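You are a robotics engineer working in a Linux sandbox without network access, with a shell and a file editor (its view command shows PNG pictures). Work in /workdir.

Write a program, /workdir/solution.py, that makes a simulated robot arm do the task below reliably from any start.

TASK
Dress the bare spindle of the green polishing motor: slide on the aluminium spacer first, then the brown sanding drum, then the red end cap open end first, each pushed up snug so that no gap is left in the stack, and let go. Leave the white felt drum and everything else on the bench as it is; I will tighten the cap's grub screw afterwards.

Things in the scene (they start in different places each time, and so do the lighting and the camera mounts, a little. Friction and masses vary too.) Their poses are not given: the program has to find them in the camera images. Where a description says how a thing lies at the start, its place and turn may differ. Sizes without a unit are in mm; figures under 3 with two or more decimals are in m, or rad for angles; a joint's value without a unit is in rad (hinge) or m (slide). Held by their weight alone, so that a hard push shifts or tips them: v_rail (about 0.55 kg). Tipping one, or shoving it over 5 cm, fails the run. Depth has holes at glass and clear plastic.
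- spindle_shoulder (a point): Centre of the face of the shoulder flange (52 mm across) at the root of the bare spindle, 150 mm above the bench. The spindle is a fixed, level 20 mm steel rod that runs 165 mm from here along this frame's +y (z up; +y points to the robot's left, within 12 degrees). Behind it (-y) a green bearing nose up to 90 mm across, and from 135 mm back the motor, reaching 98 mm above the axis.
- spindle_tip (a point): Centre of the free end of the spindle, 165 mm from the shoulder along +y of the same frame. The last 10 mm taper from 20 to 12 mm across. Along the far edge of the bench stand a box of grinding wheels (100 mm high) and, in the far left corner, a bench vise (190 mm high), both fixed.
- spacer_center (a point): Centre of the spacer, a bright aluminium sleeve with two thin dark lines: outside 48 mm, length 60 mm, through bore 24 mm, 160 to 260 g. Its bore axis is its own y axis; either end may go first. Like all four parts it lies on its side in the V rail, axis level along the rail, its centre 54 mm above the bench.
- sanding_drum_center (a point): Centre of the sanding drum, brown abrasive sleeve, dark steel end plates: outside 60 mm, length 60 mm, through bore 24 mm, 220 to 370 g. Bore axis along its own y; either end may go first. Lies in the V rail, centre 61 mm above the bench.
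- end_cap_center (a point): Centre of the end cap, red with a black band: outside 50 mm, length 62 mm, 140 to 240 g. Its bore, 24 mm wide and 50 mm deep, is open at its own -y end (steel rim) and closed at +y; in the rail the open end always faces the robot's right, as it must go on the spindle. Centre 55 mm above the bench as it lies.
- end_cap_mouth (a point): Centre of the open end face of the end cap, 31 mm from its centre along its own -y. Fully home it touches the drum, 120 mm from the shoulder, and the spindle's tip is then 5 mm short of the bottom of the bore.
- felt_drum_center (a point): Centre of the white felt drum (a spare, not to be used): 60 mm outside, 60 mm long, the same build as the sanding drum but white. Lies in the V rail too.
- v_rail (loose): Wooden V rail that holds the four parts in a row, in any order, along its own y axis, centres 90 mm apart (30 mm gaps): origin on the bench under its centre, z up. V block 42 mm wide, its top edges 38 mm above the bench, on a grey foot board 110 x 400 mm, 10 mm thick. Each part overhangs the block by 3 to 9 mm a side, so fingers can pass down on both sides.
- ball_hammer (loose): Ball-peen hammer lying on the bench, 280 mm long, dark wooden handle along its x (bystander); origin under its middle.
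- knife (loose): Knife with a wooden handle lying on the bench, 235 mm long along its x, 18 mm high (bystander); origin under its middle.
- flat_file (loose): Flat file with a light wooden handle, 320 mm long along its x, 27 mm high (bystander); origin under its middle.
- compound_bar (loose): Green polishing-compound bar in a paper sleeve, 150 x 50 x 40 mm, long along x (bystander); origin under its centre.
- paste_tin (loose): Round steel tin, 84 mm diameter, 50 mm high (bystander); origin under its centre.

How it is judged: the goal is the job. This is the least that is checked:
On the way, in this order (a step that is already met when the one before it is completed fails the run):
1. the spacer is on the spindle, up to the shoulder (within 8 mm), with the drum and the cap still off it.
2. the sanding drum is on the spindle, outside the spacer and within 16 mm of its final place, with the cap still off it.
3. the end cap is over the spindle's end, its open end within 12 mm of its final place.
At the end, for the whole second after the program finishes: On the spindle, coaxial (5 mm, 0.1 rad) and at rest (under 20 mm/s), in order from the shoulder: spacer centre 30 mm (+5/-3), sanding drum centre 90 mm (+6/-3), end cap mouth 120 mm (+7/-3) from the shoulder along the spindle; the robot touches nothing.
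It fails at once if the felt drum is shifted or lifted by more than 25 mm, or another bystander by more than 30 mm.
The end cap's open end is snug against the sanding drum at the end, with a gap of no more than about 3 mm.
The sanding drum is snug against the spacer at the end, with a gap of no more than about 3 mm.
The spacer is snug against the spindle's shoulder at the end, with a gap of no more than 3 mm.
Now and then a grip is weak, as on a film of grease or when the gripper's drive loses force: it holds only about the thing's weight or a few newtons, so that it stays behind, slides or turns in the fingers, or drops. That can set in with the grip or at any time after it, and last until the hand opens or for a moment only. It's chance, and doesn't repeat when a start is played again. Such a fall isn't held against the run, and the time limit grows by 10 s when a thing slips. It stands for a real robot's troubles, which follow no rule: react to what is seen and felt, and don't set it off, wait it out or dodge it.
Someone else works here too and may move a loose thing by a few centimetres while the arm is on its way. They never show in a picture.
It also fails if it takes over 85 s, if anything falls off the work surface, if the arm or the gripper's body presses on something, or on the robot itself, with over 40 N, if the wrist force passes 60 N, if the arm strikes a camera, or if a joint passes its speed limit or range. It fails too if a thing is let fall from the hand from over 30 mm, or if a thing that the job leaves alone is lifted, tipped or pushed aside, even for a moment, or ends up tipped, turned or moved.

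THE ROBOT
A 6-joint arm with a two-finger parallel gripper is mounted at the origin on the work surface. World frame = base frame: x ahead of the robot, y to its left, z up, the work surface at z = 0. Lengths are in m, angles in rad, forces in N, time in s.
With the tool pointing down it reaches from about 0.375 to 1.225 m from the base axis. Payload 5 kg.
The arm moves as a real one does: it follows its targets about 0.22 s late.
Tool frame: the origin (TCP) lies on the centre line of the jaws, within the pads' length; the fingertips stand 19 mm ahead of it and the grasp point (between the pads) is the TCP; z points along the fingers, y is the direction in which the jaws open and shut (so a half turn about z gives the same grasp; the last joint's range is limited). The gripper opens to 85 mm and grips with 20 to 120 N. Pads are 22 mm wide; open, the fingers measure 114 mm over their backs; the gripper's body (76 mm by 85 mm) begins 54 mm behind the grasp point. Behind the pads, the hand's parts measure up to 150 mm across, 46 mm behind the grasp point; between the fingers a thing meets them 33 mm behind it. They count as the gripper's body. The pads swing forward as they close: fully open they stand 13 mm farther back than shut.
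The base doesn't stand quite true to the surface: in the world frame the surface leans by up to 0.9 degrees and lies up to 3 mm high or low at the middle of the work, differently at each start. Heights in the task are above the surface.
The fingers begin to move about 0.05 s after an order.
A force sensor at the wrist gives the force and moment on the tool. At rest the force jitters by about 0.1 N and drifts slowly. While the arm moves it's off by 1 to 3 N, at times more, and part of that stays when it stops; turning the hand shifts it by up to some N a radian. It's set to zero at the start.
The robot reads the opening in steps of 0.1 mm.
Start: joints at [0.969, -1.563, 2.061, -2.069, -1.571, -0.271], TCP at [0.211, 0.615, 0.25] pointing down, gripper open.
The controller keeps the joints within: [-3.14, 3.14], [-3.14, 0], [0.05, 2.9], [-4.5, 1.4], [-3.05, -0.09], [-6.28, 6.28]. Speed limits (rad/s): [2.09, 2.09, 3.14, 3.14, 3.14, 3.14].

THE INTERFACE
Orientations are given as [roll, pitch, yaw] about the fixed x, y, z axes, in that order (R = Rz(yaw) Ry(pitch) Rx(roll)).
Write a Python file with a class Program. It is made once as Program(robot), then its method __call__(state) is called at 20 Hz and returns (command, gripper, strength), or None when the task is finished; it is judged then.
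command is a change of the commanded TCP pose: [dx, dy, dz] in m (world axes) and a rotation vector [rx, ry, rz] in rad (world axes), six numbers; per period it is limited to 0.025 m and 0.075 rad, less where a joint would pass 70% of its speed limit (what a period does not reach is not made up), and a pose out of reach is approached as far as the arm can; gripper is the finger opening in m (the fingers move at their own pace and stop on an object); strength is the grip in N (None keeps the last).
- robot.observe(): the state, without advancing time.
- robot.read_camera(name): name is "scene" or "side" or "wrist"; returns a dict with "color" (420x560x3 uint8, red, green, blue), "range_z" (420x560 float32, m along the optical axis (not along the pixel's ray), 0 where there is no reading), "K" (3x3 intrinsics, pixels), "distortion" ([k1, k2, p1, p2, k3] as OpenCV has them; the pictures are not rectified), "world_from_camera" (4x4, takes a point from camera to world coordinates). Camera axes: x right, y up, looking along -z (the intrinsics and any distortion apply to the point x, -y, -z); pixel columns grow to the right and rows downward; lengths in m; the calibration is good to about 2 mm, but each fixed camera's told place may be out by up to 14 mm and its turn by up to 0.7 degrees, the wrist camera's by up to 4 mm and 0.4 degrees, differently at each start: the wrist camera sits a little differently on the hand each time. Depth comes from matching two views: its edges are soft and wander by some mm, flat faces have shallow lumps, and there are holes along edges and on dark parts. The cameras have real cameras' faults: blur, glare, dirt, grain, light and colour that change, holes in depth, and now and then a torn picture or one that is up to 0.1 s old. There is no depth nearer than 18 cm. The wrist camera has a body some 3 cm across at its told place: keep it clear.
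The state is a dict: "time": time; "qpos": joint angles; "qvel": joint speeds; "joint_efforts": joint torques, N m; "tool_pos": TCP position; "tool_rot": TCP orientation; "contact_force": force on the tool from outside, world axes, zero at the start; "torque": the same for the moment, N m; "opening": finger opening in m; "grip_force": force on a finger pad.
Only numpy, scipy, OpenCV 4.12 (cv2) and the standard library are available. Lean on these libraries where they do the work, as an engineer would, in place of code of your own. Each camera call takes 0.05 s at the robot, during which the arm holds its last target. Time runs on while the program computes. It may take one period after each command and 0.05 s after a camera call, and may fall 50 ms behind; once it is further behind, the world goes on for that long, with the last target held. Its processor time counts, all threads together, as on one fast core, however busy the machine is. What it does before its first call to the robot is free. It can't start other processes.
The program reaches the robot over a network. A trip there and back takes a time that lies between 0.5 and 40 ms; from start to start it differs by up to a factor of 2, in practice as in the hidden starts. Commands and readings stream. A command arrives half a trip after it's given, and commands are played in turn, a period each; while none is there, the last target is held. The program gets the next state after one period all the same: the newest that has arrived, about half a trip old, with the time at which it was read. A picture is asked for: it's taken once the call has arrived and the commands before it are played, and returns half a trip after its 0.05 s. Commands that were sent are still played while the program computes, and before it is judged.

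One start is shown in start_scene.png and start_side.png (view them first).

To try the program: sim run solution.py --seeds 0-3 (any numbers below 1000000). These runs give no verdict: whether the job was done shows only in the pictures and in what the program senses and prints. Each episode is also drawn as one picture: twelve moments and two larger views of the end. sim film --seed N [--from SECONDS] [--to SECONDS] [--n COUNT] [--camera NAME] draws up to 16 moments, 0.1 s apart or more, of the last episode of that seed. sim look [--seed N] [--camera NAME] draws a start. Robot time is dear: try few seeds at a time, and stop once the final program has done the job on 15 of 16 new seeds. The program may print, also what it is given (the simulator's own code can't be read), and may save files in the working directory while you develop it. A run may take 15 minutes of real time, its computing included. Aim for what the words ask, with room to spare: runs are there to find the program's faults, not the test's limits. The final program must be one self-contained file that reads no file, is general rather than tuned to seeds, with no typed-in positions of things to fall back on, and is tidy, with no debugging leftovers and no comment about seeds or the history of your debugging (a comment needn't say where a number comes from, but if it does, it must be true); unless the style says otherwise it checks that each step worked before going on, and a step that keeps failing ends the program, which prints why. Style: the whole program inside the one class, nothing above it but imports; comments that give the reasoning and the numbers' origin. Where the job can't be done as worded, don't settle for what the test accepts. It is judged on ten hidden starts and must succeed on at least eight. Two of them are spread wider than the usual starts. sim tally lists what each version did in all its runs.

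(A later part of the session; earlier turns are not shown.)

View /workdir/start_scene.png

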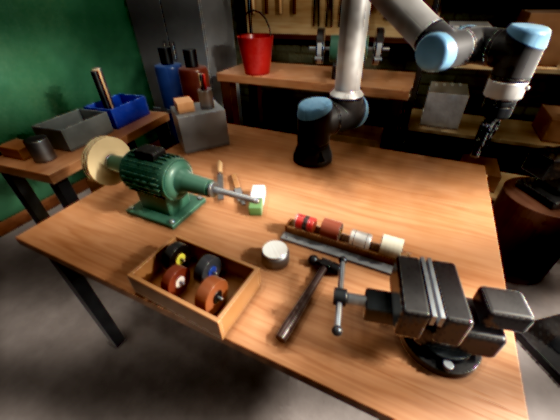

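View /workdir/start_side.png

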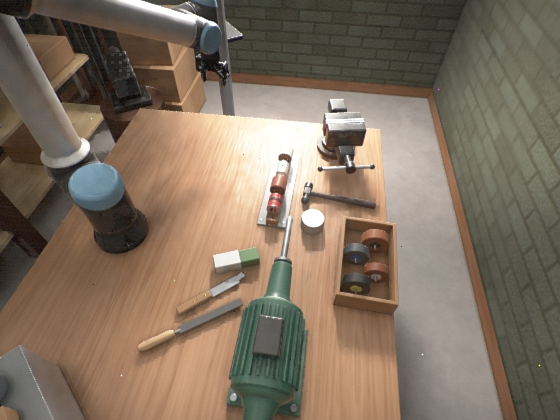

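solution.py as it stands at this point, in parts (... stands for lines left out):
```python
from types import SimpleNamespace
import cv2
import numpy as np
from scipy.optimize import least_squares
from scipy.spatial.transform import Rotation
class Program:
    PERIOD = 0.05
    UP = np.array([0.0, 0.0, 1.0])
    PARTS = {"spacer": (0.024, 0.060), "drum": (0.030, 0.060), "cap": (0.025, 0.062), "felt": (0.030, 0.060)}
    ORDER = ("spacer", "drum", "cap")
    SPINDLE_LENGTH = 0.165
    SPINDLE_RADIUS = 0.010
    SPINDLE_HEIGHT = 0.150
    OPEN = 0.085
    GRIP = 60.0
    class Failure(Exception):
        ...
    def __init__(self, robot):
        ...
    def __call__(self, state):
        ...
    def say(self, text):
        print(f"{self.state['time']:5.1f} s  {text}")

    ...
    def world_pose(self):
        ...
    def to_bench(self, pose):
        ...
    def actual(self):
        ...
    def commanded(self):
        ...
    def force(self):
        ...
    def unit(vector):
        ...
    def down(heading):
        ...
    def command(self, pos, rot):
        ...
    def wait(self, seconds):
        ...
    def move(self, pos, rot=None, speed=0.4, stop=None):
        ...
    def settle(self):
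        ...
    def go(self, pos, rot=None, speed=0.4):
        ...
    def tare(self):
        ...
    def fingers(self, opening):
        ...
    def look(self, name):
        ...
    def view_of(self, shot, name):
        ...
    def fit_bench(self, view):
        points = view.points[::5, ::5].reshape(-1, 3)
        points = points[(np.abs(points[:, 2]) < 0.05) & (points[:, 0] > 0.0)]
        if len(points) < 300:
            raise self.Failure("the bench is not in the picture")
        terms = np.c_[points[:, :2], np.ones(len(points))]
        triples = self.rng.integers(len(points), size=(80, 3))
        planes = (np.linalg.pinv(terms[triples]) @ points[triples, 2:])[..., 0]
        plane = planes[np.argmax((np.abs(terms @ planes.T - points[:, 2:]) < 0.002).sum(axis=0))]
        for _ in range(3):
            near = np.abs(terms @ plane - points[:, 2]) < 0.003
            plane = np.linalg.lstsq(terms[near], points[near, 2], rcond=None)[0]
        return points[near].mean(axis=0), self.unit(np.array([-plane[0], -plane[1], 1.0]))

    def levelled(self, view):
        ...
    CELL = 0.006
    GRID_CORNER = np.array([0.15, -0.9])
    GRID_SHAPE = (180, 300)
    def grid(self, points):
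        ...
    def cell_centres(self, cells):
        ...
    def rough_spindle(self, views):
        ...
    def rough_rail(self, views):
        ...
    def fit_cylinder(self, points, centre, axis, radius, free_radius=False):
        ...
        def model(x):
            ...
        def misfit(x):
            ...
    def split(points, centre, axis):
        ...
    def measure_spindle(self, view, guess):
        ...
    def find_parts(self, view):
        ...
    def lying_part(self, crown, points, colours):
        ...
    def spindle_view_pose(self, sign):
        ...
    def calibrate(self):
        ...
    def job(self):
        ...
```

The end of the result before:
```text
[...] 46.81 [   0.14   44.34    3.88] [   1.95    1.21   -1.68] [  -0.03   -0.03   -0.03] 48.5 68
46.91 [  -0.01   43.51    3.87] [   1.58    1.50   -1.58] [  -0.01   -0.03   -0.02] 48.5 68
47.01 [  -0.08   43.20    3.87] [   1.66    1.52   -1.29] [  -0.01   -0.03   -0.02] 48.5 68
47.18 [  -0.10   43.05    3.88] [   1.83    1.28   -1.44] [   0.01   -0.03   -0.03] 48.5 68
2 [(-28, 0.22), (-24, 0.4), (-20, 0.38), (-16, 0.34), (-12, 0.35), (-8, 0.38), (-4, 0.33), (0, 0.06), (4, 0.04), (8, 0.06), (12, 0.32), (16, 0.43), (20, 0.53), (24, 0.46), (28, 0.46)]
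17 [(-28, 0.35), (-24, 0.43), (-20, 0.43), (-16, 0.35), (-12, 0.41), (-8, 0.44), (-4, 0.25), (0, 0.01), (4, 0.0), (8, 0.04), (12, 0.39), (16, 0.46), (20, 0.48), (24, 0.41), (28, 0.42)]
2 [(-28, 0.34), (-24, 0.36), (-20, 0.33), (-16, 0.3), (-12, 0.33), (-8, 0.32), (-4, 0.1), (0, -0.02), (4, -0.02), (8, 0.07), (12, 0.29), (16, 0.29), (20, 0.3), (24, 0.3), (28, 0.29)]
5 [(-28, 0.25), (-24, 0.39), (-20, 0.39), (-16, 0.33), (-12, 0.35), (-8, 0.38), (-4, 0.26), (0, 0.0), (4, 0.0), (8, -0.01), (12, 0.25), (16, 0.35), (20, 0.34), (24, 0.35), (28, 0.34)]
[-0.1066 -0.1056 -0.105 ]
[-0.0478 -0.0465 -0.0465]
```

```bash
cd /workdir; cat > solution.py <<'E'
from itertools import product
from types import SimpleNamespace

import cv2
import numpy as np
from scipy.optimize import least_squares
from scipy.spatial.transform import Rotation


class Program:
    """Dresses the spindle with the spacer, the sanding drum and the end cap.

    The fixed cameras only say where to look. The wrist camera, calibrated on the spot, measures
    the spindle and each part; the force sensor guides the part over the tip and tells when it
    is seated; a last look confirms that no gap is left. A part that slips is found and fetched
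    again.

    The job is one generator that yields a command per period. All geometry is in the bench
    frame: the world frame turned and shifted so that z is the height above the bench. A part's
    "axis" points from its leading end to its trailing end, the spindle's from shoulder to tip.
    """

    # From the task: (radius, length) of the parts and the spindle's measures.
    PARTS = {"spacer": (0.024, 0.060), "drum": (0.030, 0.060), "cap": (0.025, 0.062), "felt": (0.030, 0.060)}
    ORDER = ("spacer", "drum", "cap")
    SPINDLE_LENGTH = 0.165
    SPINDLE_RADIUS = 0.010
    SPINDLE_HEIGHT = 0.150

    PERIOD = 0.05
    UP = np.array([0.0, 0.0, 1.0])
    OPEN = 0.085
    GRIP = 60.0          # mid-range; the heaviest part weighs under 4 N
    CAMERA_OUT = 0.069   # the wrist camera's told offset along the tool's x
    PALM = 0.027         # a part may reach this far behind the TCP: 33 mm less 6 mm for errors

    # Measured in contact, the arm is 14 to 20 N/mm stiff and runs on for about 0.2 s, so a touch
    # at 10 mm/s peaks near half the 60 N limit. Wherever a touch is expected it creeps.
    CREEP = 0.010
    GLIDE = 0.070
    TOUCH = 6.0          # twice the force sensor's error in motion
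    MAX_GAP = 0.0025     # the task allows 3 mm; the camera reads a snug stack to about 1 mm

    # Top-view grid for the fixed cameras, covering the arm's reach ahead of the base.
    CELL = 0.006
    GRID_CORNER = np.array([0.15, -0.9])
    GRID_SHAPE = (180, 300)

    class Failure(Exception):
        """A step that cannot be done; ends the program."""

    def __init__(self, robot):
        cv2.setNumThreads(1)
        self.robot = robot
        self.rng = np.random.default_rng(0)
        self.rays = {}                    # per camera, the ray of each pixel
        self.bench_rot, self.bench_origin = Rotation.identity(), np.zeros(3)
        self.camera_fix = np.eye(4)       # true wrist camera pose within its told pose
        self.red_limit = None             # redness that parts cap and drum from spacer and felt
        self.spindle = None
        self.skyline = None               # tall things, roughly, from the fixed cameras
        self.fixtures = np.zeros((0, 3))  # tall things, precisely, from the wrist camera
        self.state = None
        self.target = None                # commanded pose, world frame
        self.opening = self.OPEN
        self.steps = self.job()

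    def __call__(self, state):
        self.state = state
        if self.target is None:
            self.target = self.world_pose()
        try:
            return next(self.steps, None)
        except self.Failure as why:
            self.say(f"stopped: {why}")
            return None

    def say(self, text):
        print(f"{self.state['time']:5.1f} s  {text}")

    # ------------------------------------------------------------------ the job

    def job(self):
        rail = self.overview()
        parts, survey = yield from self.survey(rail)
        yield from self.calibrate()
        self.remember_fixtures(self.view_of(survey.shot, "wrist"))
        for name in self.ORDER:
            yield from self.mount(name, parts[name])
        self.say("done: spacer, drum and cap are on the spindle and snug")

    def overview(self):
        """Finds the spindle and the rail to a centimetre or two with the fixed cameras."""
        for _ in range(3):
            views = [self.levelled(self.look(name)) for name in ("scene", "side")]
            points = np.vstack([view.points.reshape(-1, 3) for view in views])
            colours = np.vstack([view.colour.reshape(-1, 3) for view in views])
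            raised = (points[:, 2] > 0.06) & (points[:, 2] < 0.27)  # the motor is 248 mm high
            points, colours = points[raised], colours[raised]
            self.skyline = points[points[:, 2] > 0.1]
            self.spindle, rail = self.rough_spindle(points, colours), self.rough_rail(points)
            if self.spindle and rail:
                return rail
        raise self.Failure("the fixed cameras do not show both the motor and the rail")

    def survey(self, rail):
        """Tells the four parts apart in one wrist picture of the whole rail."""
        yield from self.move(self.commanded()[0] + 0.06 * self.UP)
        for attempt in range(4):
            # From 0.48 m the 330 mm row fits into the part of the picture that the fingers leave free.
            above = np.r_[rail.centre, 0.48 + 0.03 * attempt] - 0.02 * rail.axis
            yield from self.go(above, self.down(rail.axis))
            view = self.levelled(self.look("wrist"))
            row = [part for part in self.find_cylinders(view)
                   if 0.048 < part.centre[2] < 0.067 and abs(part.axis @ rail.axis) > 0.9]
            if len(row) == 4:
                # Two parts are red or brown and two are neutral, whatever the colour of the light.
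                self.red_limit = np.median([part.redness for part in row])
                parts = {self.name_of(part): part for part in row}
                if len(parts) == 4:
                    return parts, view
        raise self.Failure("cannot tell the four parts in the rail apart")

    def mount(self, name, guess):
        """Gets one part onto the spindle and snug, starting over when it slips on the way."""
        last_place = guess.centre
        for _ in range(5):
            part, views = yield from self.locate(name, guess, last_place)
            guess, last_place = part, part.centre
            grasp = yield from self.pick(name, part, views)
            if grasp is None:
                continue
            yield from self.carry(grasp)
            if not self.holding(grasp):
                self.say(f"the {name} fell on the way")
                guess, last_place = None, self.actual()[0]
                yield from self.withdraw()
                continue
            if not (yield from self.insert(grasp)):
                if self.holding(grasp):
                    self.say(f"the {name} does not go on; laying it down to grip it afresh")
                    yield from self.put_back(grasp)
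                    continue
                self.say(f"the {name} left the fingers at the spindle")
            yield from self.withdraw()
            if (yield from self.make_snug(name)):
                return
            guess, last_place = None, self.spindle.tip
        raise self.Failure(f"the {name} is not on the spindle after five tries")

    # ------------------------------------------------------------------ calibration

    def calibrate(self):
        """Measures the spindle and the bench, and the wrist camera's mounting error with them.

        That error (4 mm, 0.4 degrees) exceeds the bore's 2 mm of play. It turns with the hand,
        so of two views half a turn apart the mean is true and half the difference is the error.
        An error in the camera's height remains, but shifts parts and spindle alike.
        """
        views = []
        for side in (-1, 1):
            axis = self.spindle.axis
            yield from self.go(self.spindle.tip - (0.08 + 0.03 * side) * axis + 0.16 * self.UP, self.down(side * axis))
            views.append(self.spindle_view())
        normals = [self.fit_bench(view)[1] for view in views]
        normal = self.unit(sum(normals))
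        camera_axes = views[1].pose[:3, :3]
        self.camera_fix[:3, :3] = Rotation.from_rotvec(camera_axes.T @ np.cross(normals[1], normal)).as_matrix()
        self.bench_rot = Rotation.from_rotvec(np.cross(self.UP, normal))
        self.bench_origin = normal * np.mean([self.fit_bench(self.view_of(v.shot, "wrist"))[0][2] for v in views])
        views = [self.view_of(view.shot, "wrist") for view in views]
        first, second = (self.measure_spindle(view) for view in views)
        if not (first and second) or np.linalg.norm(first.tip - second.tip) > 0.016:
            raise self.Failure("the two views of the spindle disagree")
        self.camera_fix[:3, 3] = camera_axes.T @ ((first.tip - second.tip) * [0.5, 0.5, 0.0])
        self.spindle = SimpleNamespace(tip=(first.tip + second.tip) / 2,
                                       axis=self.unit((first.axis + second.axis) * [1, 1, 0]))
        for view in views:
            self.remember_fixtures(self.view_of(view.shot, "wrist"))

    def spindle_view(self):
        """A wrist view whose spindle a second picture bears out, since pictures can be torn."""
        before = None
        for _ in range(6):
            view = self.look("wrist")
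            rod = self.measure_spindle(self.levelled(view))
            if rod and before and np.linalg.norm(rod.tip - before.tip) < 0.0015:
                self.spindle = rod
                return view
            before = rod or before
        raise self.Failure("the wrist camera gets no steady view of the spindle")

    def remember_fixtures(self, view):
        points = view.points[::3, ::3].reshape(-1, 3)
        self.fixtures = np.vstack([self.fixtures, points[points[:, 2] > 0.115]])  # nothing loose is so tall

    # ------------------------------------------------------------------ finding and picking a part

    def locate(self, name, guess, last_place):
        """Measures the part from close above. Returns it and the views that show its surroundings."""
        views = []
        for _ in range(3):
            if guess is None:
                guess, wide = yield from self.search(name, last_place)
                views = [wide]
            # 0.155 m over the part's centre keeps its top outside the camera's 18 cm blind range.
            height = max(guess.centre[2] + 0.155, self.safe_height(guess.centre))
            heading = self.spindle.axis if guess.standing else guess.axis * np.copysign(1.0, guess.axis[1])
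            yield from self.travel(np.r_[guess.centre[:2], height] - 0.01 * heading, self.down(heading))
            yield from self.settle()
            part, view = self.sight(name)
            if part and np.linalg.norm(part.centre - guess.centre) < 0.012:
                return part, views + [view]
            if part is None and views:
                return guess, views + [view]  # hidden from straight above, as under the spindle
            self.say(f"the {name} is not where it was")
            guess, views = part, []
        raise self.Failure(f"the {name} does not stay in one place")

    def search(self, name, around):
        """Scans the bench from high up, each view some 0.8 by 0.4 m, nearest places first.

        The places lie to alternate sides, so that one of them sees under the spindle.
        """
        for offset in ((-0.12, 0.0), (0.15, -0.1), (-0.15, -0.3), (0.0, 0.3), (0.15, -0.5), (-0.3, 0.0)):
            place = around[:2] + offset
            place *= max(1.0, 0.42 / np.linalg.norm(place))  # the arm reaches no nearer than 0.375 m
            yield from self.travel(np.r_[place, 0.45], self.down(self.spindle.axis))
            yield from self.settle()
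            part, view = self.sight(name)
            if part:
                return part, view
        raise self.Failure(f"the {name} is not to be found in a pose that the hand can work from")

    def sight(self, name):
        """The named part as two wrist pictures agree on it (it may be rolling), and the last view."""
        seen = []
        for attempt in range(4):
            view = self.look("wrist")
            for part in self.find_cylinders(view):
                if self.name_of(part) == name:
                    if any(np.linalg.norm(part.centre - other.centre) < 0.002 for other in seen):
                        return part, view
                    seen.append(part)
            if attempt and not seen:
                break
        return None, view

    def hand_pose(self, centre, axis, up, grasp):
        """Tool pose that holds a part lying at centre along axis, coming from the side `up`."""
        z = -(np.cos(grasp.lean) * up + np.sin(grasp.lean) * axis)
        x = grasp.flip * (np.cos(grasp.lean) * axis - np.sin(grasp.lean) * up)
        pos = centre + grasp.shift * axis - grasp.ahead * z
        return pos, Rotation.from_matrix(np.column_stack([x, np.cross(z, x), z]))

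    def plan_grasp(self, name, part, views):
        """The most upright grasp across the part's diameter that clears everything around it.

        The hand may roll about the part's axis, and lean towards its trailing end, where it will
        be clear of the stack later. In the rail the plain grasp from above normally wins.
        """
        radius, length = self.PARTS[name]
        points = np.vstack([view.points[::3, ::3].reshape(-1, 3) for view in views] + [self.fixtures])
        points = points[(points[:, 2] > 0.005) & (np.linalg.norm(points - part.centre, axis=1) < 0.35)]
        along, radial = self.split(points, part.centre, part.axis)
        points = points[(np.abs(along) > length / 2 + 0.006) | (radial > radius + 0.006)]
        reference = self.spindle.axis if part.standing else self.UP
        reference = self.unit(reference - (reference @ part.axis) * part.axis)
        rolls = range(0, 360, 20) if part.standing else (0, 10, -10, 20, -20, 35, -35)
        ends = (1,) if name == "cap" or part.standing else (1, -1)
        heading = self.commanded()[1].as_matrix()[:, 0]
        options = []
        for end, roll, lean, flip, shallow in product(ends, np.radians(rolls), np.radians((0, 15, 30, 45)),
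                                                      (1, -1), (0.0, 0.006)):
            axis = end * part.axis
            up = np.cos(roll) * reference + np.sin(roll) * np.cross(axis, reference)
            approach = np.cos(lean) * up + np.sin(lean) * axis
            tilt = np.arccos(min(approach[2], 1.0))
            if tilt > 0.9:
                continue
            # Leaning turns the part's corner towards the palm, so grip nearer to that end.
            shift = 0.018 if lean else 0.0
            ahead = (length / 2 - shift) * np.sin(lean) + radius * np.cos(lean) - self.PALM + shallow
            turned = flip * (np.cos(lean) * axis - np.sin(lean) * up) @ heading < 0
            cost = tilt + 0.5 * lean + 25 * shallow + 0.2 * turned + 0.05 * (flip < 0)
            options.append(SimpleNamespace(name=name, axis=axis, up=up, lean=lean, flip=flip, shift=shift, ahead=ahead,
                                           tilt=tilt, cost=cost, width=min(2 * radius + 0.02, self.OPEN)))
        best = None
        for grasp in sorted(options, key=lambda option: option.cost):
            if best and grasp.cost >= best.cost:
                break
            grasp.pos, grasp.rot = self.hand_pose(part.centre, grasp.axis, grasp.up, grasp)
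            grasp.room = self.clearance(points, grasp.pos, grasp.rot, self.hand_boxes(radius, grasp.width))
            grasp.cost += 100 * max(0.0, 0.006 - grasp.room)  # a millimetre of room is worth 0.1 rad
            if grasp.room > 0.002 and (best is None or grasp.cost < best.cost):
                best = grasp
        if best is None:
            raise self.Failure(f"the {name} lies where the hand cannot get at it")
        return best

    @staticmethod
    def hand_boxes(radius, width):
        """Half of the hand as boxes (low corner, high corner) in tool axes, with y taken as |y|.

        Sizes are the task's; each box runs back to the wrist, and so also covers the way in.
        """
        return np.array([
            [(-0.012, radius + 0.006, -0.3), (0.012, width / 2 + 0.015, 0.017)],  # finger
            [(-0.020, 0.0, -0.3), (0.020, width / 2 + 0.020, -0.028)],            # finger links and palm
            [(-0.020, 0.0, -0.3), (0.020, 0.075, -0.040)],                        # knuckles
            [(-0.043, 0.0, -0.3), (0.043, 0.043, -0.054)],                        # body
            [(0.0, 0.0, -0.3), (0.090, 0.030, -0.104)],                           # camera
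            [(-0.060, 0.0, -0.3), (0.060, 0.060, -0.160)]])                       # wrist

    @staticmethod
    def clearance(points, pos, rot, boxes):
        """Distance from the boxes to the bench or the points, passing over three stray points."""
        axes = rot.as_matrix()
        upward = np.array([axes[2, 0], -abs(axes[2, 1]), axes[2, 2]])
        lowest = pos[2] + (boxes * upward).min(axis=1).sum(axis=1).min()
        if lowest < 0 or len(points) < 4:
            return lowest
        local = (points - pos) @ axes
        local[:, 1] = np.abs(local[:, 1])
        local = local[(local[:, 1] < 0.1) & (np.abs(local[:, 0]) < 0.12)]
        outside = np.maximum(np.maximum(boxes[:, :1] - local, local - boxes[:, 1:]), 0.0)
        distances = np.sort(np.linalg.norm(outside, axis=2).min(axis=0))
        return min(lowest, distances[3:].min(initial=1.0))

    def pick(self, name, part, views):
        """Grips and lifts the part. Returns the grasp, or None with the hand open and clear."""
        grasp = self.plan_grasp(name, part, views)
        radius, _ = self.PARTS[name]
        back = -grasp.rot.as_matrix()[:, 2]
        plain = (grasp.rot * self.commanded()[1].inv()).magnitude() < 0.25
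        self.opening = grasp.width
        if plain:
            grasp.above = grasp.pos + back * (self.commanded()[0][2] - grasp.pos[2]) / back[2]
            yield from self.move(grasp.above, grasp.rot)
        else:
            grasp.above = grasp.pos + back * (0.28 - grasp.pos[2]) / back[2]  # higher than the motor
            yield from self.travel(grasp.above, grasp.rot)
            yield from self.settle()
        # Pause with the fingertips just over the part: the last chance to notice that it was moved.
        yield from self.move(grasp.pos + (radius + grasp.ahead + 0.025) * back, speed=0.25)
        yield from self.wait(0.15)
        if plain and self.has_moved(part, views[-1]):
            self.say(f"the {name} was moved while the hand came down")
            return (yield from self.abandon(grasp))
        zero = self.force()
        if not (yield from self.move(grasp.pos, speed=0.07, stop=lambda: np.linalg.norm(self.force() - zero) > 12)):
            self.say(f"the hand met something on its way to the {name}")
            return (yield from self.abandon(grasp))
        yield from self.settle()
        yield from self.fingers(0.0)
        if not self.holding(grasp) or self.state["grip_force"] < self.GRIP / 2:
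            self.say(f"no firm grip on the {name}")
            return (yield from self.abandon(grasp))
        grasp.lifted = grasp.pos + back * max(self.SPINDLE_HEIGHT - part.centre[2], 0.03) / back[2]
        yield from self.move(grasp.lifted, speed=0.2, stop=lambda: not self.holding(grasp))
        yield from self.wait(0.15)
        if not self.holding(grasp):
            self.say(f"the {name} slipped out during the lift")
            return (yield from self.abandon(grasp))
        return grasp

    def abandon(self, grasp):
        """Opens the hand and backs out the way it came."""
        if self.opening != grasp.width:
            yield from self.fingers(grasp.width)
        yield from self.move(grasp.above, speed=0.25)
        self.opening = self.OPEN

    def holding(self, grasp):
        """The jaws stand at the part's diameter, less the 1 mm or so that the pads give."""
        return -0.007 < self.state["opening"] - 2 * self.PARTS[grasp.name][0] < 0.006

    # ------------------------------------------------------------------ onto the spindle

    def on_spindle(self, grasp, along):
        """Tool pose that holds the part in line with the spindle, its centre `along` from the tip."""
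        return self.hand_pose(self.spindle.tip + along * self.spindle.axis, self.spindle.axis, self.UP, grasp)

    def seat(self, name):
        """Where the part's trailing end belongs, measured from the tip."""
        stack = self.ORDER[:self.ORDER.index(name) + 1]
        return sum(self.PARTS[part][1] for part in stack) - self.SPINDLE_LENGTH

    def carry(self, grasp):
        """Brings the part in front of the tip: straight and low, or over the top if that way is tight."""
        radius, length = self.PARTS[grasp.name]
        entry, rot = self.on_spindle(grasp, length / 2 + 0.012)
        boxes = np.r_[self.hand_boxes(radius, 2 * radius), [[(-0.031, 0.0, -0.03), (0.031, radius, 0.033)]]]
        line = np.linspace(grasp.lifted, entry, 12)[:-1]
        if grasp.tilt < 0.25 and (rot * grasp.rot.inv()).magnitude() < 0.9 and all(
                self.clearance(self.fixtures, pos, self.turned(grasp.rot, rot, index / 11), boxes) > 0.008
                for index, pos in enumerate(line)):
            grasp.path = [(grasp.lifted, grasp.rot), (entry, rot)]
        else:
            height = max(self.safe_height(grasp.above, entry) + 0.02, grasp.above[2])
            over = np.r_[(entry + 0.015 * self.spindle.axis)[:2], height]
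            grasp.path = [(grasp.lifted, grasp.rot), (grasp.above, grasp.rot), (np.r_[grasp.above[:2], height], grasp.rot),
                          (over, rot), (entry, rot)]
        for pos, rot in grasp.path[1:]:
            if not (yield from self.move(pos, rot, speed=0.25, stop=lambda: not self.holding(grasp))):
                return
        yield from self.settle()

    def insert(self, grasp):
        """Slides the part on. False if it did not get far enough to be let go; it is then drawn off."""
        length = self.PARTS[grasp.name][1]
        entry = self.commanded()[0]
        to_tip = 0.012
        to_seat = to_tip + length - self.seat(grasp.name)
        # Creep until the 10 mm taper is passed. A part that slid back in the fingers seats late.
        reached, _ = yield from self.push(to_tip + 0.011, to_seat, 0.010, lambda: self.holding(grasp))
        if reached > to_tip + 0.037:  # its centre of mass is over the rod, short of the taper
            return True
        if self.holding(grasp):
            yield from self.move(self.commanded()[0] + reached * self.spindle.axis, speed=0.04)
            yield from self.move(entry)
        return False

    def push(self, creep_until, expected, overrun, keep_on=lambda: True):
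        """Moves along the spindle towards the shoulder, yielding sideways, until something stops it.

        Distances count from the present place. Returns the distance made and whether it met a stop.
        """
        start, rot = self.commanded()
        axis = self.spindle.axis
        zero = yield from self.tare()
        travel, aside, speed = 0.0, np.zeros(3), 0.0
        stopped = False
        while not stopped and travel < expected + overrun and keep_on():
            force, moved = self.force() - zero, self.actual()[0] - start
            against, made = force @ axis, -moved @ axis
            lateral = force - against * axis
            rubbing = np.linalg.norm(lateral) > max(3.5, 0.5 * against)
            if rubbing:
                # Aiming a little beyond the measured place, not adding up, stays stable despite the lag.
                aside = moved + made * axis + 0.0008 * self.unit(lateral)
            stopped = against > (3 * self.TOUCH if rubbing else self.TOUCH) or np.linalg.norm(aside) > 0.012
            if stopped:
                travel = made + 0.0003
            elif rubbing:
                speed = 0.3 * self.CREEP
            elif made < creep_until:
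                speed = self.CREEP
            else:
                # Glide, braking so as to creep over the last 7 mm before the expected stop.
                speed = np.clip(6 * (expected - 0.007 - travel), self.CREEP, min(self.GLIDE, speed + 0.02))
            travel += 0.0 if stopped else speed * self.PERIOD
            yield self.command(start - travel * axis + aside, rot)
        yield from self.wait(0.3)
        return (start - self.actual()[0]) @ axis, stopped

    def put_back(self, grasp):
        """Lays the part down where it came from, feeling for the support as it may hang lower now."""
        back = -grasp.rot.as_matrix()[:, 2]
        for pos, rot in grasp.path[-2::-1]:
            yield from self.move(pos, rot, speed=0.25)
        yield from self.go(grasp.pos + 0.024 * back, speed=0.2)  # it cannot slide further and still be held
        zero = yield from self.tare()
        yield from self.move(grasp.pos - 0.002 * back, speed=self.CREEP,
                             stop=lambda: np.linalg.norm(self.force() - zero) > 0.7 * self.TOUCH)
        yield from self.wait(0.2)
        yield from self.abandon(grasp)

    def withdraw(self):
        """Opens the hand and takes it straight back along the fingers."""
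        yield from self.fingers(self.OPEN)
        pos, rot = self.commanded()
        yield from self.move(pos - 0.07 * rot.as_matrix()[:, 2], speed=0.25)

    def make_snug(self, name):
        """Looks at the stack and closes any gap. False if the part is not on the spindle at all."""
        axis, seat = self.spindle.axis, self.seat(name)
        for attempt in range(4):
            # The camera stands over the part's end, or as near to it as keeps the tip in view.
            above = self.spindle.tip + (max(seat, -0.03) - self.CAMERA_OUT) * axis + 0.15 * self.UP
            yield from self.travel(above, self.down(axis))
            yield from self.settle()
            views = [self.look("wrist") for _ in range(3)]
            gap = np.median([self.stack_end(view, name) for view in views]) - seat
            if gap < -0.03:
                self.say(f"the {name} is not on the spindle")
                return False
            self.say(f"the {name} is on the spindle, gap {1000 * gap:.1f} mm")
            if gap < self.MAX_GAP:
                self.remember_fixtures(views[-1])
                return True
            if attempt < 3 and (yield from self.nudge(seat, gap)) and gap < 2 * self.MAX_GAP:
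                self.say(f"the {name} is hard against its stop")
                return True
        raise self.Failure(f"the {name} cannot be pushed home")

    def nudge(self, seat, gap):
        """Pushes on the part's end with the fingers astride the rod, which needs no grip.

        True if it came to a hard stop about where it should.
        """
        self.opening = 2 * self.SPINDLE_RADIUS + 0.010
        run_up = 0.015
        behind = self.spindle.tip + (seat + gap + run_up + 0.011) * self.spindle.axis  # 11 mm: half a pad
        yield from self.move(behind + 0.07 * self.UP)
        yield from self.go(behind, speed=0.1)
        reached, stopped = yield from self.push(run_up + 0.003, run_up + gap, 0.006)
        yield from self.move(self.commanded()[0] + 0.008 * self.spindle.axis, speed=0.05)
        yield from self.move(self.commanded()[0] + 0.07 * self.UP, speed=0.25)
        self.opening = self.OPEN
        return stopped and abs(reached - run_up - gap) < 0.004

    # ------------------------------------------------------------------ motion

    def world_pose(self):
        return np.array(self.state["tool_pos"]), Rotation.from_euler("xyz", self.state["tool_rot"])

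    def to_bench(self, pos, rot):
        return self.bench_rot.inv().apply(pos - self.bench_origin), self.bench_rot.inv() * rot

    def actual(self):
        return self.to_bench(*self.world_pose())

    def commanded(self):
        return self.to_bench(*self.target)

    def force(self):
        return self.bench_rot.inv().apply(np.array(self.state["contact_force"]))

    @staticmethod
    def unit(vector):
        return vector / np.linalg.norm(vector)

    @staticmethod
    def down(heading):
        """Tool pointing down with its x, the camera's side, along heading."""
        return Rotation.from_euler("xyz", [np.pi, 0.0, np.arctan2(heading[1], heading[0])])

    @staticmethod
    def turned(start, end, share):
        """Blends two orientations by their angles, so that the last joint never winds up."""
        flip = Rotation.from_euler("x", np.pi)
        first, last = ((rot * flip).as_euler("xyz") for rot in (start, end))
        return Rotation.from_euler("xyz", first + share * (last - first)) * flip

    def command(self, pos, rot):
        pos, rot = self.bench_rot.apply(pos) + self.bench_origin, self.bench_rot * rot
        change = np.r_[pos - self.target[0], (rot * self.target[1].inv()).as_rotvec()]
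        self.target = pos, rot
        return change, self.opening, self.GRIP

    def wait(self, seconds):
        for _ in range(round(seconds / self.PERIOD)):
            yield np.zeros(6), self.opening, self.GRIP

    def move(self, pos, rot=None, speed=0.4, stop=None):
        """Straight move with ramps of up to 0.25 s. False if stop() ended it early.

        0.4 m/s and 1.25 rad/s are about four fifths of what a command may ask for.
        """
        start, start_rot = self.commanded()
        rot = start_rot if rot is None else rot
        angle = 10 * (self.turned(start_rot, rot, 0.1) * start_rot.inv()).magnitude()
        periods = max(1, int(np.ceil(max(np.linalg.norm(pos - start) / speed, angle / 1.25) / self.PERIOD)))
        profile = np.convolve(np.ones(periods), np.ones(min(periods, 5)))
        for share in np.cumsum(profile) / profile.sum():
            yield self.command(start + share * (pos - start), self.turned(start_rot, rot, share))
            if stop and stop():
                yield from self.halt()
                return False
        return True

    def halt(self):
        """Takes back the lead that the target has over the arm, as fast as commands allow."""
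        start, rot = self.commanded()
        here = self.actual()[0]
        for pos in np.linspace(start, here, 2 + int(np.linalg.norm(here - start) / 0.02))[1:]:
            yield self.command(pos, rot)

    def settle(self):
        """Waits for the arm to stand still, and makes up once for motion that a joint limit cut short."""
        for _ in range(2):
            yield from self.wait(0.25)
            for _ in range(20):
                if np.abs(self.state["qvel"]).max() < 0.008:
                    break
                yield from self.wait(self.PERIOD)
            (pos, rot), (here, here_rot) = self.commanded(), self.actual()
            if np.linalg.norm(pos - here) < 0.003 and (rot * here_rot.inv()).magnitude() < 0.01:
                return
            self.target = self.world_pose()
            yield from self.move(pos, rot, speed=0.1)
        raise self.Failure("the arm does not reach its target")

    def go(self, pos, rot=None, speed=0.4):
        yield from self.move(pos, rot, speed)
        yield from self.settle()

    def safe_height(self, start, end=None):
        """TCP height at which the hand clears all that stands within 0.1 m of a place or a straight way."""
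        way = np.linspace(start[:2], (start if end is None else end)[:2], 8)
        points = self.skyline[::4]
        near = np.linalg.norm(points[:, None, :2] - way, axis=2).min(axis=1) < 0.1
        return max(points[near, 2].max(initial=0.0) + 0.05, 0.2)

    def travel(self, pos, rot):
        """Moves the empty hand to pos, keeping above everything on the way."""
        start = self.commanded()[0]
        height = self.safe_height(start, pos)
        if start[2] < height - 0.01:
            yield from self.move(np.r_[start[:2], height])
        yield from self.move(np.r_[pos[:2], max(pos[2], height)], rot)
        if pos[2] < height:
            yield from self.move(pos)

    def tare(self):
        """The force reading at rest; the sensor's zero shifts with every move."""
        readings = []
        for _ in range(3):
            yield from self.wait(self.PERIOD)
            readings.append(self.force())
        return np.mean(readings, axis=0)

    def fingers(self, opening):
        """Opens or shuts the hand and waits until the fingers stand."""
        self.opening = opening
        yield from self.wait(0.15)
        for _ in range(20):
            before = self.state["opening"]
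            yield from self.wait(0.1)
            if abs(self.state["opening"] - before) < 0.0003:
                break

    # ------------------------------------------------------------------ seeing

    def look(self, name):
        return self.view_of(self.robot.read_camera(name), name)

    def view_of(self, shot, name):
        """A picture with the bench-frame point of every pixel (NaN where there is no depth)."""
        depth = shot["range_z"]
        if name not in self.rays:
            pixels = np.mgrid[:depth.shape[0], :depth.shape[1]][::-1].reshape(2, -1).T.astype(np.float32)
            flat = cv2.undistortPoints(pixels[:, None], shot["K"], np.array(shot["distortion"]))[:, 0]
            self.rays[name] = np.c_[flat[:, 0], -flat[:, 1], -np.ones(len(flat))]
        bench_from_world = np.eye(4)
        bench_from_world[:3, :3] = self.bench_rot.inv().as_matrix()
        bench_from_world[:3, 3] = -self.bench_rot.inv().apply(self.bench_origin)
        pose = bench_from_world @ shot["world_from_camera"]
        if name == "wrist":
            pose = pose @ self.camera_fix
        ranges = np.where(depth > 0, depth, np.nan).reshape(-1, 1)
        points = ((self.rays[name] * ranges) @ pose[:3, :3].T + pose[:3, 3]).reshape(*depth.shape, 3)
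        return SimpleNamespace(shot=shot, pose=pose, points=points, colour=shot["color"])

    def fit_bench(self, view):
        """A point and the normal of the bench, by RANSAC: boards and box floors lie 10 mm above it."""
        points = view.points[::5, ::5].reshape(-1, 3)
        points = points[(np.abs(points[:, 2]) < 0.05) & (points[:, 0] > 0.0)]
        if len(points) < 300:
            raise self.Failure("the bench is not in the picture")
        terms = np.c_[points[:, :2], np.ones(len(points))]
        triples = self.rng.integers(len(points), size=(100, 3))
        planes = (np.linalg.pinv(terms[triples]) @ points[triples, 2:])[..., 0]
        plane = planes[np.argmax((np.abs(terms @ planes.T - points[:, 2:]) < 0.002).sum(axis=0))]
        for _ in range(3):
            near = np.abs(terms @ plane - points[:, 2]) < 0.003
            plane = np.linalg.lstsq(terms[near], points[near, 2], rcond=None)[0]
        return points[near].mean(axis=0), self.unit(np.array([-plane[0], -plane[1], 1.0]))

    def levelled(self, view):
        """For an uncalibrated view: takes heights from the bench as that view itself sees it."""
        point, normal = self.fit_bench(view)
        points = np.dstack([view.points[..., :2], (view.points - point) @ normal])
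        return SimpleNamespace(**{**vars(view), "points": points})

    def grid(self, points):
        cells = np.floor((points[:, :2] - self.GRID_CORNER) / self.CELL).astype(int)
        cells = cells[((cells >= 0) & (cells < self.GRID_SHAPE)).all(axis=1)]
        counts = np.zeros(self.GRID_SHAPE, np.float32)
        np.add.at(counts, tuple(cells.T), 1)
        return counts

    def cell_centres(self, cells):
        return self.GRID_CORNER + (np.asarray(cells) + 0.5) * self.CELL

    def rough_spindle(self, points, colours):
        """The motor is the greenest body at spindle height; the tip is that body's leftmost end."""
        red, green, blue = colours.astype(float).T
        high = points[:, 2] > self.SPINDLE_HEIGHT - 0.015
        solid = cv2.morphologyEx((self.grid(points[high]) > 0).astype(np.uint8), cv2.MORPH_CLOSE, np.ones((3, 3)))
        _, labels = cv2.connectedComponents(solid)
        votes = np.bincount(labels.ravel(), self.grid(points[high & (green > 1.15 * red) & (green > blue)]).ravel())
        if votes[1:].max(initial=0) < 100:
            return None
        motor = self.cell_centres(np.argwhere(labels == 1 + np.argmax(votes[1:])))
        behind = motor[:, 1].max() - motor[:, 1]
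        body = motor[(behind > 0.2) & (behind < 0.5)]
        if len(body) == 0:
            return None
        tip = np.array([np.median(motor[behind < 0.03, 0]), motor[:, 1].max() - self.CELL])
        return SimpleNamespace(tip=np.r_[tip, self.SPINDLE_HEIGHT], axis=self.unit(np.r_[tip - body.mean(axis=0), 0.0]))

    def rough_rail(self, points):
        """Matches a 330 mm row, 60 to 100 mm high, with nothing as tall beside it (unlike the wheel box)."""
        tops, raised = ((self.grid(points[points[:, 2] < limit]) > 0).astype(np.float32) for limit in (0.1, 0.13))
        x, y = np.mgrid[-36:37, -36:37] * self.CELL
        best, rail = 0.3, None  # a clear view of the rail scores about 0.8
        for yaw in np.radians(np.arange(-60, 61, 5)):
            axis = np.array([-np.sin(yaw), np.cos(yaw), 0.0])
            along, across = np.abs(x * axis[0] + y * axis[1]), np.abs(x * axis[1] - y * axis[0])
            row = ((along < 0.165) & (across < 0.024)).astype(np.float32)
            rim = ((along < 0.2) & (across > 0.05) & (across < 0.08)).astype(np.float32)
            score = cv2.filter2D(tops, -1, row / row.sum()) - 2 * cv2.filter2D(raised, -1, rim / rim.sum())
            if score.max() > best:
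                best = score.max()
                rail = SimpleNamespace(centre=self.cell_centres(np.unravel_index(score.argmax(), score.shape)), axis=axis)
        return rail

    @staticmethod
    def split(points, centre, axis):
        """Distances of points along a line and away from it."""
        offsets = points - centre
        along = offsets @ axis
        return along, np.sqrt(np.maximum(np.einsum("...i,...i", offsets, offsets) - along ** 2, 0.0))

    def fit_cylinder(self, points, centre, axis, radius, free_radius=False):
        """Robust fit of a roughly level cylinder. Returns centre, axis, radius and the median misfit."""
        points = points[::max(1, len(points) // 600)]
        side = self.unit(np.cross(axis, self.UP))
        top = np.cross(side, axis)

        def model(x):
            return centre + x[0] * side + x[1] * top, self.unit(axis + x[2] * side + x[3] * top), radius + x[4:].sum()

        def misfit(x):
            new_centre, new_axis, new_radius = model(x)
            return self.split(points, new_centre, new_axis)[1] - new_radius

        # 0.7 mm is the scatter of the wrist camera's depth.
        fit = least_squares(misfit, np.zeros(4 + free_radius), loss="soft_l1", f_scale=0.0007, x_scale="jac",
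                            ftol=1e-4, max_nfev=15)
        return *model(fit.x), np.median(np.abs(fit.fun))

    def measure_spindle(self, view):
        """Fits the rod, less its taper, near where it is thought to be. None if that fails."""
        points = view.points.reshape(-1, 3)
        points = points[np.abs(points[:, 2] - self.SPINDLE_HEIGHT) < 0.02]
        tip, axis = self.spindle.tip, self.spindle.axis
        for reach in (0.04, 0.013):
            along, radial = self.split(points, tip, axis)
            near = points[(radial < reach) & (along > -0.2) & (along < 0.05)]
            if len(near) < 1000:
                return None
            behind = np.percentile(near @ axis, 99.7) - near @ axis
            rod = near[(behind > 0.012) & (behind < 0.15)]
            axis = self.unit(np.array([np.polyfit(rod[:, 1], rod[:, 0], 1)[0], 1.0, 0.0]))
            centre = np.median(rod, axis=0) - 0.8 * self.SPINDLE_RADIUS * self.UP
            centre, axis, _, misfit = self.fit_cylinder(rod, centre, axis, self.SPINDLE_RADIUS)
            tip = centre + axis * np.percentile((near - centre) @ axis, 99.7)
        if misfit > 0.001 or np.ptp(rod @ axis) < 0.12:
            return None
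        return SimpleNamespace(tip=tip, axis=axis)

    def stack_end(self, view, name):
        """How far the stack reaches, from the tip; measured like the tip, so that their biases cancel."""
        points = view.points[view.points[..., 2] > self.spindle.tip[2] + 0.012]
        along, radial = self.split(points, self.spindle.tip, self.spindle.axis)
        skin = along[(np.abs(radial - self.PARTS[name][0] + 0.002) < 0.005) & (along < 0.08)]  # it hangs 2 mm low
        return np.percentile(skin, 99.7) if len(skin) > 300 else -self.SPINDLE_LENGTH

    @staticmethod
    def redness(colours):
        """About 0 for felt and aluminium, 0.25 for the drum and 0.35 for the cap, in dim light or bright."""
        red, green, _ = colours.astype(float).T
        return (red - green) / (red + green + 1)

    def name_of(self, part):
        big = part.radius > 0.027  # midway between the two sizes
        if big:
            return "drum" if part.standing or part.redness > self.red_limit else "felt"
        return "cap" if part.redness > self.red_limit else "spacer"

    def find_cylinders(self, view):
        """All bodies of a part's size, lying or standing, anywhere below the spindle.

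        A level plane is lowered through the scene; each small island that stands 11 to 20 mm out
        of it is tried as the crown of a part.
        """
        height = np.nan_to_num(view.points[..., 2]).astype(np.float32)
        height[height > 0.135] = 0.0
        smooth = cv2.medianBlur(height, 5)
        raised = height > 0.02
        points, colours = view.points[raised], view.colour[raised]
        found, tried = [], []
        for level in np.arange(0.118, 0.025, -0.006):
            mask = cv2.morphologyEx((smooth > level).astype(np.uint8), cv2.MORPH_CLOSE, np.ones((5, 5), np.uint8))
            _, labels, stats, _ = cv2.connectedComponentsWithStats(mask)
            for label in 1 + np.flatnonzero(stats[1:, cv2.CC_STAT_AREA] > 250):
                left, top, wide, tall, _ = stats[label]
                box = np.s_[top:top + tall, left:left + wide]
                crown = view.points[box][(labels[box] == label) & (height[box] > level)]
                if len(crown) < 200 or not 0.011 < np.percentile(crown[:, 2], 95) - level < 0.02:
                    continue
                middle = crown.mean(axis=0)
                if np.ptp(crown[:, :2], axis=0).max() > 0.1 or any(np.linalg.norm(middle - t) < 0.02 for t in tried):
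                    continue
                tried.append(middle)
                near = np.linalg.norm(points[:, :2] - middle[:2], axis=1) < 0.06
                part = (self.standing_part(crown, points[near], colours[near])
                        or self.lying_part(crown, points[near], colours[near]))
                if part:
                    found.append(part)
        return found

    def lying_part(self, crown, points, colours):
        """The cylinder under a crown, or None if its measures are not a part's."""
        middle = crown.mean(axis=0)
        crown = crown[np.linalg.norm(crown[:, :2] - middle[:2], axis=1) < 0.022]
        if len(crown) < 100:
            return None
        # The crown is straight along the axis and bends by 1/radius, some 40 per metre, across it.
        x, y, z = (crown - middle).T
        q = np.linalg.lstsq(np.c_[x * x, x * y, y * y, x, y, np.ones(len(x))], z, rcond=None)[0]
        bends, directions = np.linalg.eigh([[2 * q[0], q[1]], [q[1], 2 * q[2]]])
        if bends[0] > -20:
            return None
        flat = directions[:, 1] * np.copysign(1.0, directions[1, 1])  # in the rail the cap's closed end is to the left
        axis = self.unit(np.r_[flat, flat @ q[3:5]])
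        centre, axis, radius, _ = self.fit_cylinder(crown, middle - 0.024 * self.UP, axis, 0.027, True)
        for _ in range(2):
            along, radial = self.split(points, centre, axis)
            upper = points[:, 2] - centre[2] - along * axis[2] > 0.45 * radius
            skin = upper & (np.abs(radial - radius) < 0.002) & (np.abs(along) < 0.045)
            if skin.sum() < 150:
                return None
            ends = np.percentile(along[skin], [1, 99])
            along -= ends.mean()
            inner = skin & (np.abs(along) < 0.025)
            centre, axis, radius, misfit = self.fit_cylinder(points[inner], centre + ends.mean() * axis, axis, radius, True)
        # Soft depth edges make a part measure about 5 mm short.
        if not (0.021 < radius < 0.033 and 0.05 < np.ptp(ends) < 0.068 and misfit < 0.0012 and centre[2] > radius - 0.004):
            return None
        # As seen in the wrist pictures, the cap's black band runs from 3 mm before its middle to
        # 10 mm behind. That tells its ends apart after a fall.
        redness = self.redness(colours)
        before, behind = (redness[inner & (np.abs(along - at) < 0.0025)] for at in (-0.007, 0.007))
        if radius < 0.027 and len(before) and len(behind) and behind.mean() > before.mean() + 0.12:
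            axis = -axis
        # With the true radius, the depth of the axis is far better determined.
        centre, axis, _, _ = self.fit_cylinder(points[inner], centre, axis, 0.030 if radius > 0.027 else 0.0245)
        return SimpleNamespace(centre=centre, axis=axis, radius=radius, standing=False,
                               redness=np.percentile(redness[inner], 70))  # above the median, for glare and the band

    def standing_part(self, crown, points, colours):
        """A part that a fall has left on end, on the bench or the foot board: a level disc of its size."""
        top = np.median(crown[:, 2])
        if not 0.056 < top < 0.076 or np.mean(np.abs(crown[:, 2] - top) < 0.002) < 0.6:
            return None
        outline = cv2.convexHull(crown[np.abs(crown[:, 2] - top) < 0.004, :2].astype(np.float32) * 1000)
        middle, outer = cv2.minEnclosingCircle(outline)
        middle, radius = np.array(middle) / 1000, np.sqrt(cv2.contourArea(outline) / np.pi) / 1000
        if not (0.021 < radius < 0.033 and radius > 0.87 * outer / 1000):
            return None
        face = (np.linalg.norm(points[:, :2] - middle, axis=1) < radius) & (points[:, 2] > top - 0.004)
        return SimpleNamespace(centre=np.r_[middle, top - 0.030], axis=self.UP, radius=radius, standing=True,
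                               redness=np.median(self.redness(colours[face])))

    def has_moved(self, part, earlier):
        """Whether the part's surroundings have shifted since an earlier view.

        The part is now too near for depth, so its earlier points are projected into a new colour
        picture, as they were and shifted in 12 mm steps, to see which matches best.
        """
        near = np.linalg.norm(earlier.points[::3, ::3, :2] - part.centre[:2], axis=2) < 0.07
        points, colours = earlier.points[::3, ::3][near], earlier.colour[::3, ::3][near].astype(float)
        for _ in range(2):  # a shift must show twice, as a picture can be torn
            view = self.look("wrist")
            matches = {}
            for shift in product(range(-3, 4), repeat=2):
                local = (points + 0.012 * np.r_[shift, 0] - view.pose[:3, 3]) @ view.pose[:3, :3]
                flat = np.c_[local[:, 0], -local[:, 1], -local[:, 2]] / -local[:, 2:]
                column, row = (flat @ view.shot["K"][:2].T).round().astype(int).T  # distortion is far under a step
                free = (column >= 0) & (column < view.colour.shape[1]) & (row >= 0) & (row < 250)  # fingers below
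                if free.sum() > 200:
                    then, now = np.sqrt(colours[free]), np.sqrt(view.colour[row[free], column[free]].astype(float))
                    matches[shift] = np.corrcoef((then - then.mean(axis=0)).ravel(), (now - now.mean(axis=0)).ravel())[0, 1]
            if (0, 0) not in matches or matches[0, 0] > max(matches.values()) - 0.05:
                return False
        return True
E
cat > dev_log.py <<'E'
    def plan_grasp(s, name, part, views):
        g = Base.plan_grasp(s, name, part, views)
        s.say(f"  plan {name} c={part.centre} a={part.axis} r={part.radius:.4f} red={part.redness:.2f}/{s.red_limit:.2f} tilt={g.tilt:.2f} lean={g.lean:.2f} flip={g.flip} ahead={g.ahead:.4f} room={g.room:.4f}")
        return g
    def push(s, a, b, c, *k):
        p0 = s.commanded()[0]
        r = yield from Base.push(s, a, b, c, *k)
        d = s.commanded()[0] - p0
        s.say(f"  push {1e3*(r[0]-b):.1f} mm past expected, stop={r[1]} aside={1e3*(d-(d@s.spindle.axis)*s.spindle.axis)} open={s.state['opening']:.4f} gf={s.state['grip_force']:.0f}")
        return r
    def survey(s, rail):
        r = yield from Base.survey(s, rail)
        s.say("  survey " + " ".join(f"{n}:{p.centre[:2]},{p.redness:.2f}" for n, p in r[0].items()))
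        return r
    def carry(s, g):
        yield from Base.carry(s, g)
        if len(g.path) > 2: s.say("  high carry")
E
cat solution.py dev_tail.py dev_log.py > dev.py; sim run dev.py --seeds 1-4
```

```text
seed 1: ran (54.75 s, 0.3 s of it while the program computed)
  peaks (forces smoothed over 0.04 s; joint_speed as a share of its limit): {'wrist_N': 23.04, 'joint_speed': 0.4}
  printed:
      2.6 s    survey drum:[0.5662 0.348 ],0.26 felt:[0.5666 0.2585],0.01 cap:[0.5652 0.4365],0.48 spacer:[0.5679 0.1657],-0.02
     11.0 s    plan spacer c=[0.5714 0.1675 0.053 ] a=[-0.0131  0.9999  0.0041] r=0.0229 red=-0.01/0.13 tilt=0.00 lean=0.00 flip=1 ahead=-0.0030 room=0.0185
     21.9 s    push -1.2 mm past expected, stop=True aside=[-0.  0.  0.] open=0.0470 gf=62
     24.0 s  the spacer is on the spindle, gap 0.8 mm
     25.9 s    plan drum c=[0.5692 0.3502 0.0607] a=[-0.0117  0.9999  0.0081] r=0.0295 red=0.28/0.13 tilt=0.01 lean=0.00 flip=1 ahead=0.0030 room=0.0288
     36.8 s    push -1.4 mm past expected, stop=True aside=[-0. -0. -0.] open=0.0588 gf=65
     38.7 s  the drum is on the spindle, gap 0.1 mm
     41.0 s    plan cap c=[0.5686 0.4384 0.0555] a=[-0.0145  0.9999 -0.0004] r=0.0243 red=0.45/0.13 tilt=0.00 lean=0.00 flip=1 ahead=-0.0020 room=0.0111
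     51.3 s    push -1.0 mm past expected, stop=True aside=[-0. -0.  0.] open=0.0490 gf=62
     53.2 s  the cap is on the spindle, gap -0.9 mm
     53.2 s  done: spacer, drum and cap are on the spindle and snug
    d/r_218242790.pkl
seed 2: ran (55.53 s, 0.06 s of it while the program computed)
  peaks (forces smoothed over 0.04 s; joint_speed as a share of its limit): {'wrist_N': 19.53, 'joint_speed': 0.42}
  printed:
      2.4 s    survey felt:[0.4421 0.4397],0.01 drum:[0.4814 0.3642],0.15 cap:[0.5249 0.2812],0.33 spacer:[0.5657 0.2036],0.02
     11.6 s    plan spacer c=[0.5644 0.2056 0.0521] a=[-0.466   0.8847  0.006 ] r=0.0236 red=0.02/0.08 tilt=0.01 lean=0.00 flip=1 ahead=-0.0030 room=0.0138
     22.8 s    push -2.5 mm past expected, stop=True aside=[0. 0. 0.] open=0.0470 gf=62
     24.8 s  the spacer is on the spindle, gap 2.0 mm
     27.0 s    plan drum c=[0.4794 0.3669 0.0599] a=[-0.4576  0.8892 -0.0002] r=0.0299 red=0.20/0.08 tilt=0.00 lean=0.00 flip=1 ahead=0.0030 room=0.0253
     38.2 s    push -2.4 mm past expected, stop=True aside=[ 0. -0.  0.] open=0.0588 gf=65
     40.1 s  the drum is on the spindle, gap 1.0 mm
     42.3 s    plan cap c=[0.5241 0.2837 0.0547] a=[-0.4556  0.8902 -0.0009] r=0.0247 red=0.39/0.08 tilt=0.00 lean=0.00 flip=1 ahead=-0.0020 room=0.0195
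     52.1 s    push -2.3 mm past expected, stop=True aside=[ 0. -0.  0.] open=0.0490 gf=62
     54.0 s  the cap is on the spindle, gap -0.0 mm
     54.0 s  done: spacer, drum and cap are on the spindle and snug
    d/r_218222923.pkl
seed 3: ran (54.75 s, 0.12 s of it while the program computed)
  peaks (forces smoothed over 0.04 s; joint_speed as a share of its limit): {'wrist_N': 23.53, 'joint_speed': 0.4}
  printed:
      2.6 s    survey drum:[0.4114 0.3309],0.31 felt:[0.4243 0.2374],0.02 cap:[0.4356 0.1488],0.48 spacer:[0.4472 0.0632],0.04
     11.2 s    plan spacer c=[0.4508 0.0625 0.0525] a=[-0.1257  0.9921  0.0012] r=0.0231 red=0.04/0.18 tilt=0.00 lean=0.00 flip=1 ahead=-0.0030 room=0.0166
     22.6 s    push -1.8 mm past expected, stop=True aside=[-0.3941 -0.045   1.0841] open=0.0467 gf=69
     24.6 s  the spacer is on the spindle, gap 1.4 mm
     26.8 s    plan drum c=[0.4134 0.3325 0.06  ] a=[-0.1309  0.9914 -0.0011] r=0.0292 red=0.32/0.18 tilt=0.00 lean=0.00 flip=1 ahead=0.0030 room=0.0293
     37.8 s    push -1.8 mm past expected, stop=True aside=[-0.  0.  0.] open=0.0587 gf=65
     39.7 s  the drum is on the spindle, gap 0.6 mm
     41.6 s    plan cap c=[0.4395 0.1485 0.0549] a=[-0.1337  0.991  -0.0043] r=0.0248 red=0.48/0.18 tilt=0.00 lean=0.00 flip=1 ahead=-0.0020 room=0.0151
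     51.2 s    push -1.3 mm past expected, stop=True aside=[-0.  0.  0.] open=0.0489 gf=62
     53.2 s  the cap is on the spindle, gap 0.2 mm
     53.2 s  done: spacer, drum and cap are on the spindle and snug
    d/r_218227489.pkl
seed 4: ran (56.72 s, 0.12 s of it while the program computed)
  peaks (forces smoothed over 0.04 s; joint_speed as a share of its limit): {'wrist_N': 23.28, 'joint_speed': 0.4}
  printed:
      2.4 s    survey felt:[0.4897 0.3588],0.01 drum:[0.5546 0.1928],0.28 cap:[0.4579 0.4411],0.45 spacer:[0.5218 0.2752],0.03
     11.8 s    plan spacer c=[0.5228 0.2752 0.0538] a=[-0.3613  0.9325  0.0009] r=0.0234 red=0.03/0.16 tilt=0.00 lean=0.00 flip=1 ahead=-0.0030 room=0.0115
     23.6 s    push -0.6 mm past expected, stop=True aside=[-0. -0.  0.] open=0.0472 gf=62
     25.6 s  the spacer is on the spindle, gap 0.6 mm
     27.4 s    plan drum c=[0.5553 0.1921 0.0615] a=[-0.363   0.9318  0.0038] r=0.0305 red=0.27/0.16 tilt=0.00 lean=0.00 flip=1 ahead=0.0030 room=0.0282
     38.0 s    push -0.7 mm past expected, stop=True aside=[-0.  0. -0.] open=0.0590 gf=65
     40.0 s  the drum is on the spindle, gap -0.5 mm
     42.5 s    plan cap c=[0.4589 0.4419 0.0563] a=[-0.3604  0.9328  0.0025] r=0.0251 red=0.47/0.16 tilt=0.00 lean=0.00 flip=1 ahead=-0.0020 room=0.0243
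     53.1 s    push -0.8 mm past expected, stop=True aside=[ 0. -0.  0.] open=0.0491 gf=62
     55.2 s  the cap is on the spindle, gap -0.4 mm
     55.2 s  done: spacer, drum and cap are on the spindle and snug
    d/r_218239207.pkl
seed 1 drawn, picture: /workdir/pics/film_11_1.png
seed 2 drawn, picture: /workdir/pics/film_11_2.png
seed 3 drawn, picture: /workdir/pics/film_11_3.png
seed 4 drawn, picture: /workdir/pics/film_11_4.png
4 run
```

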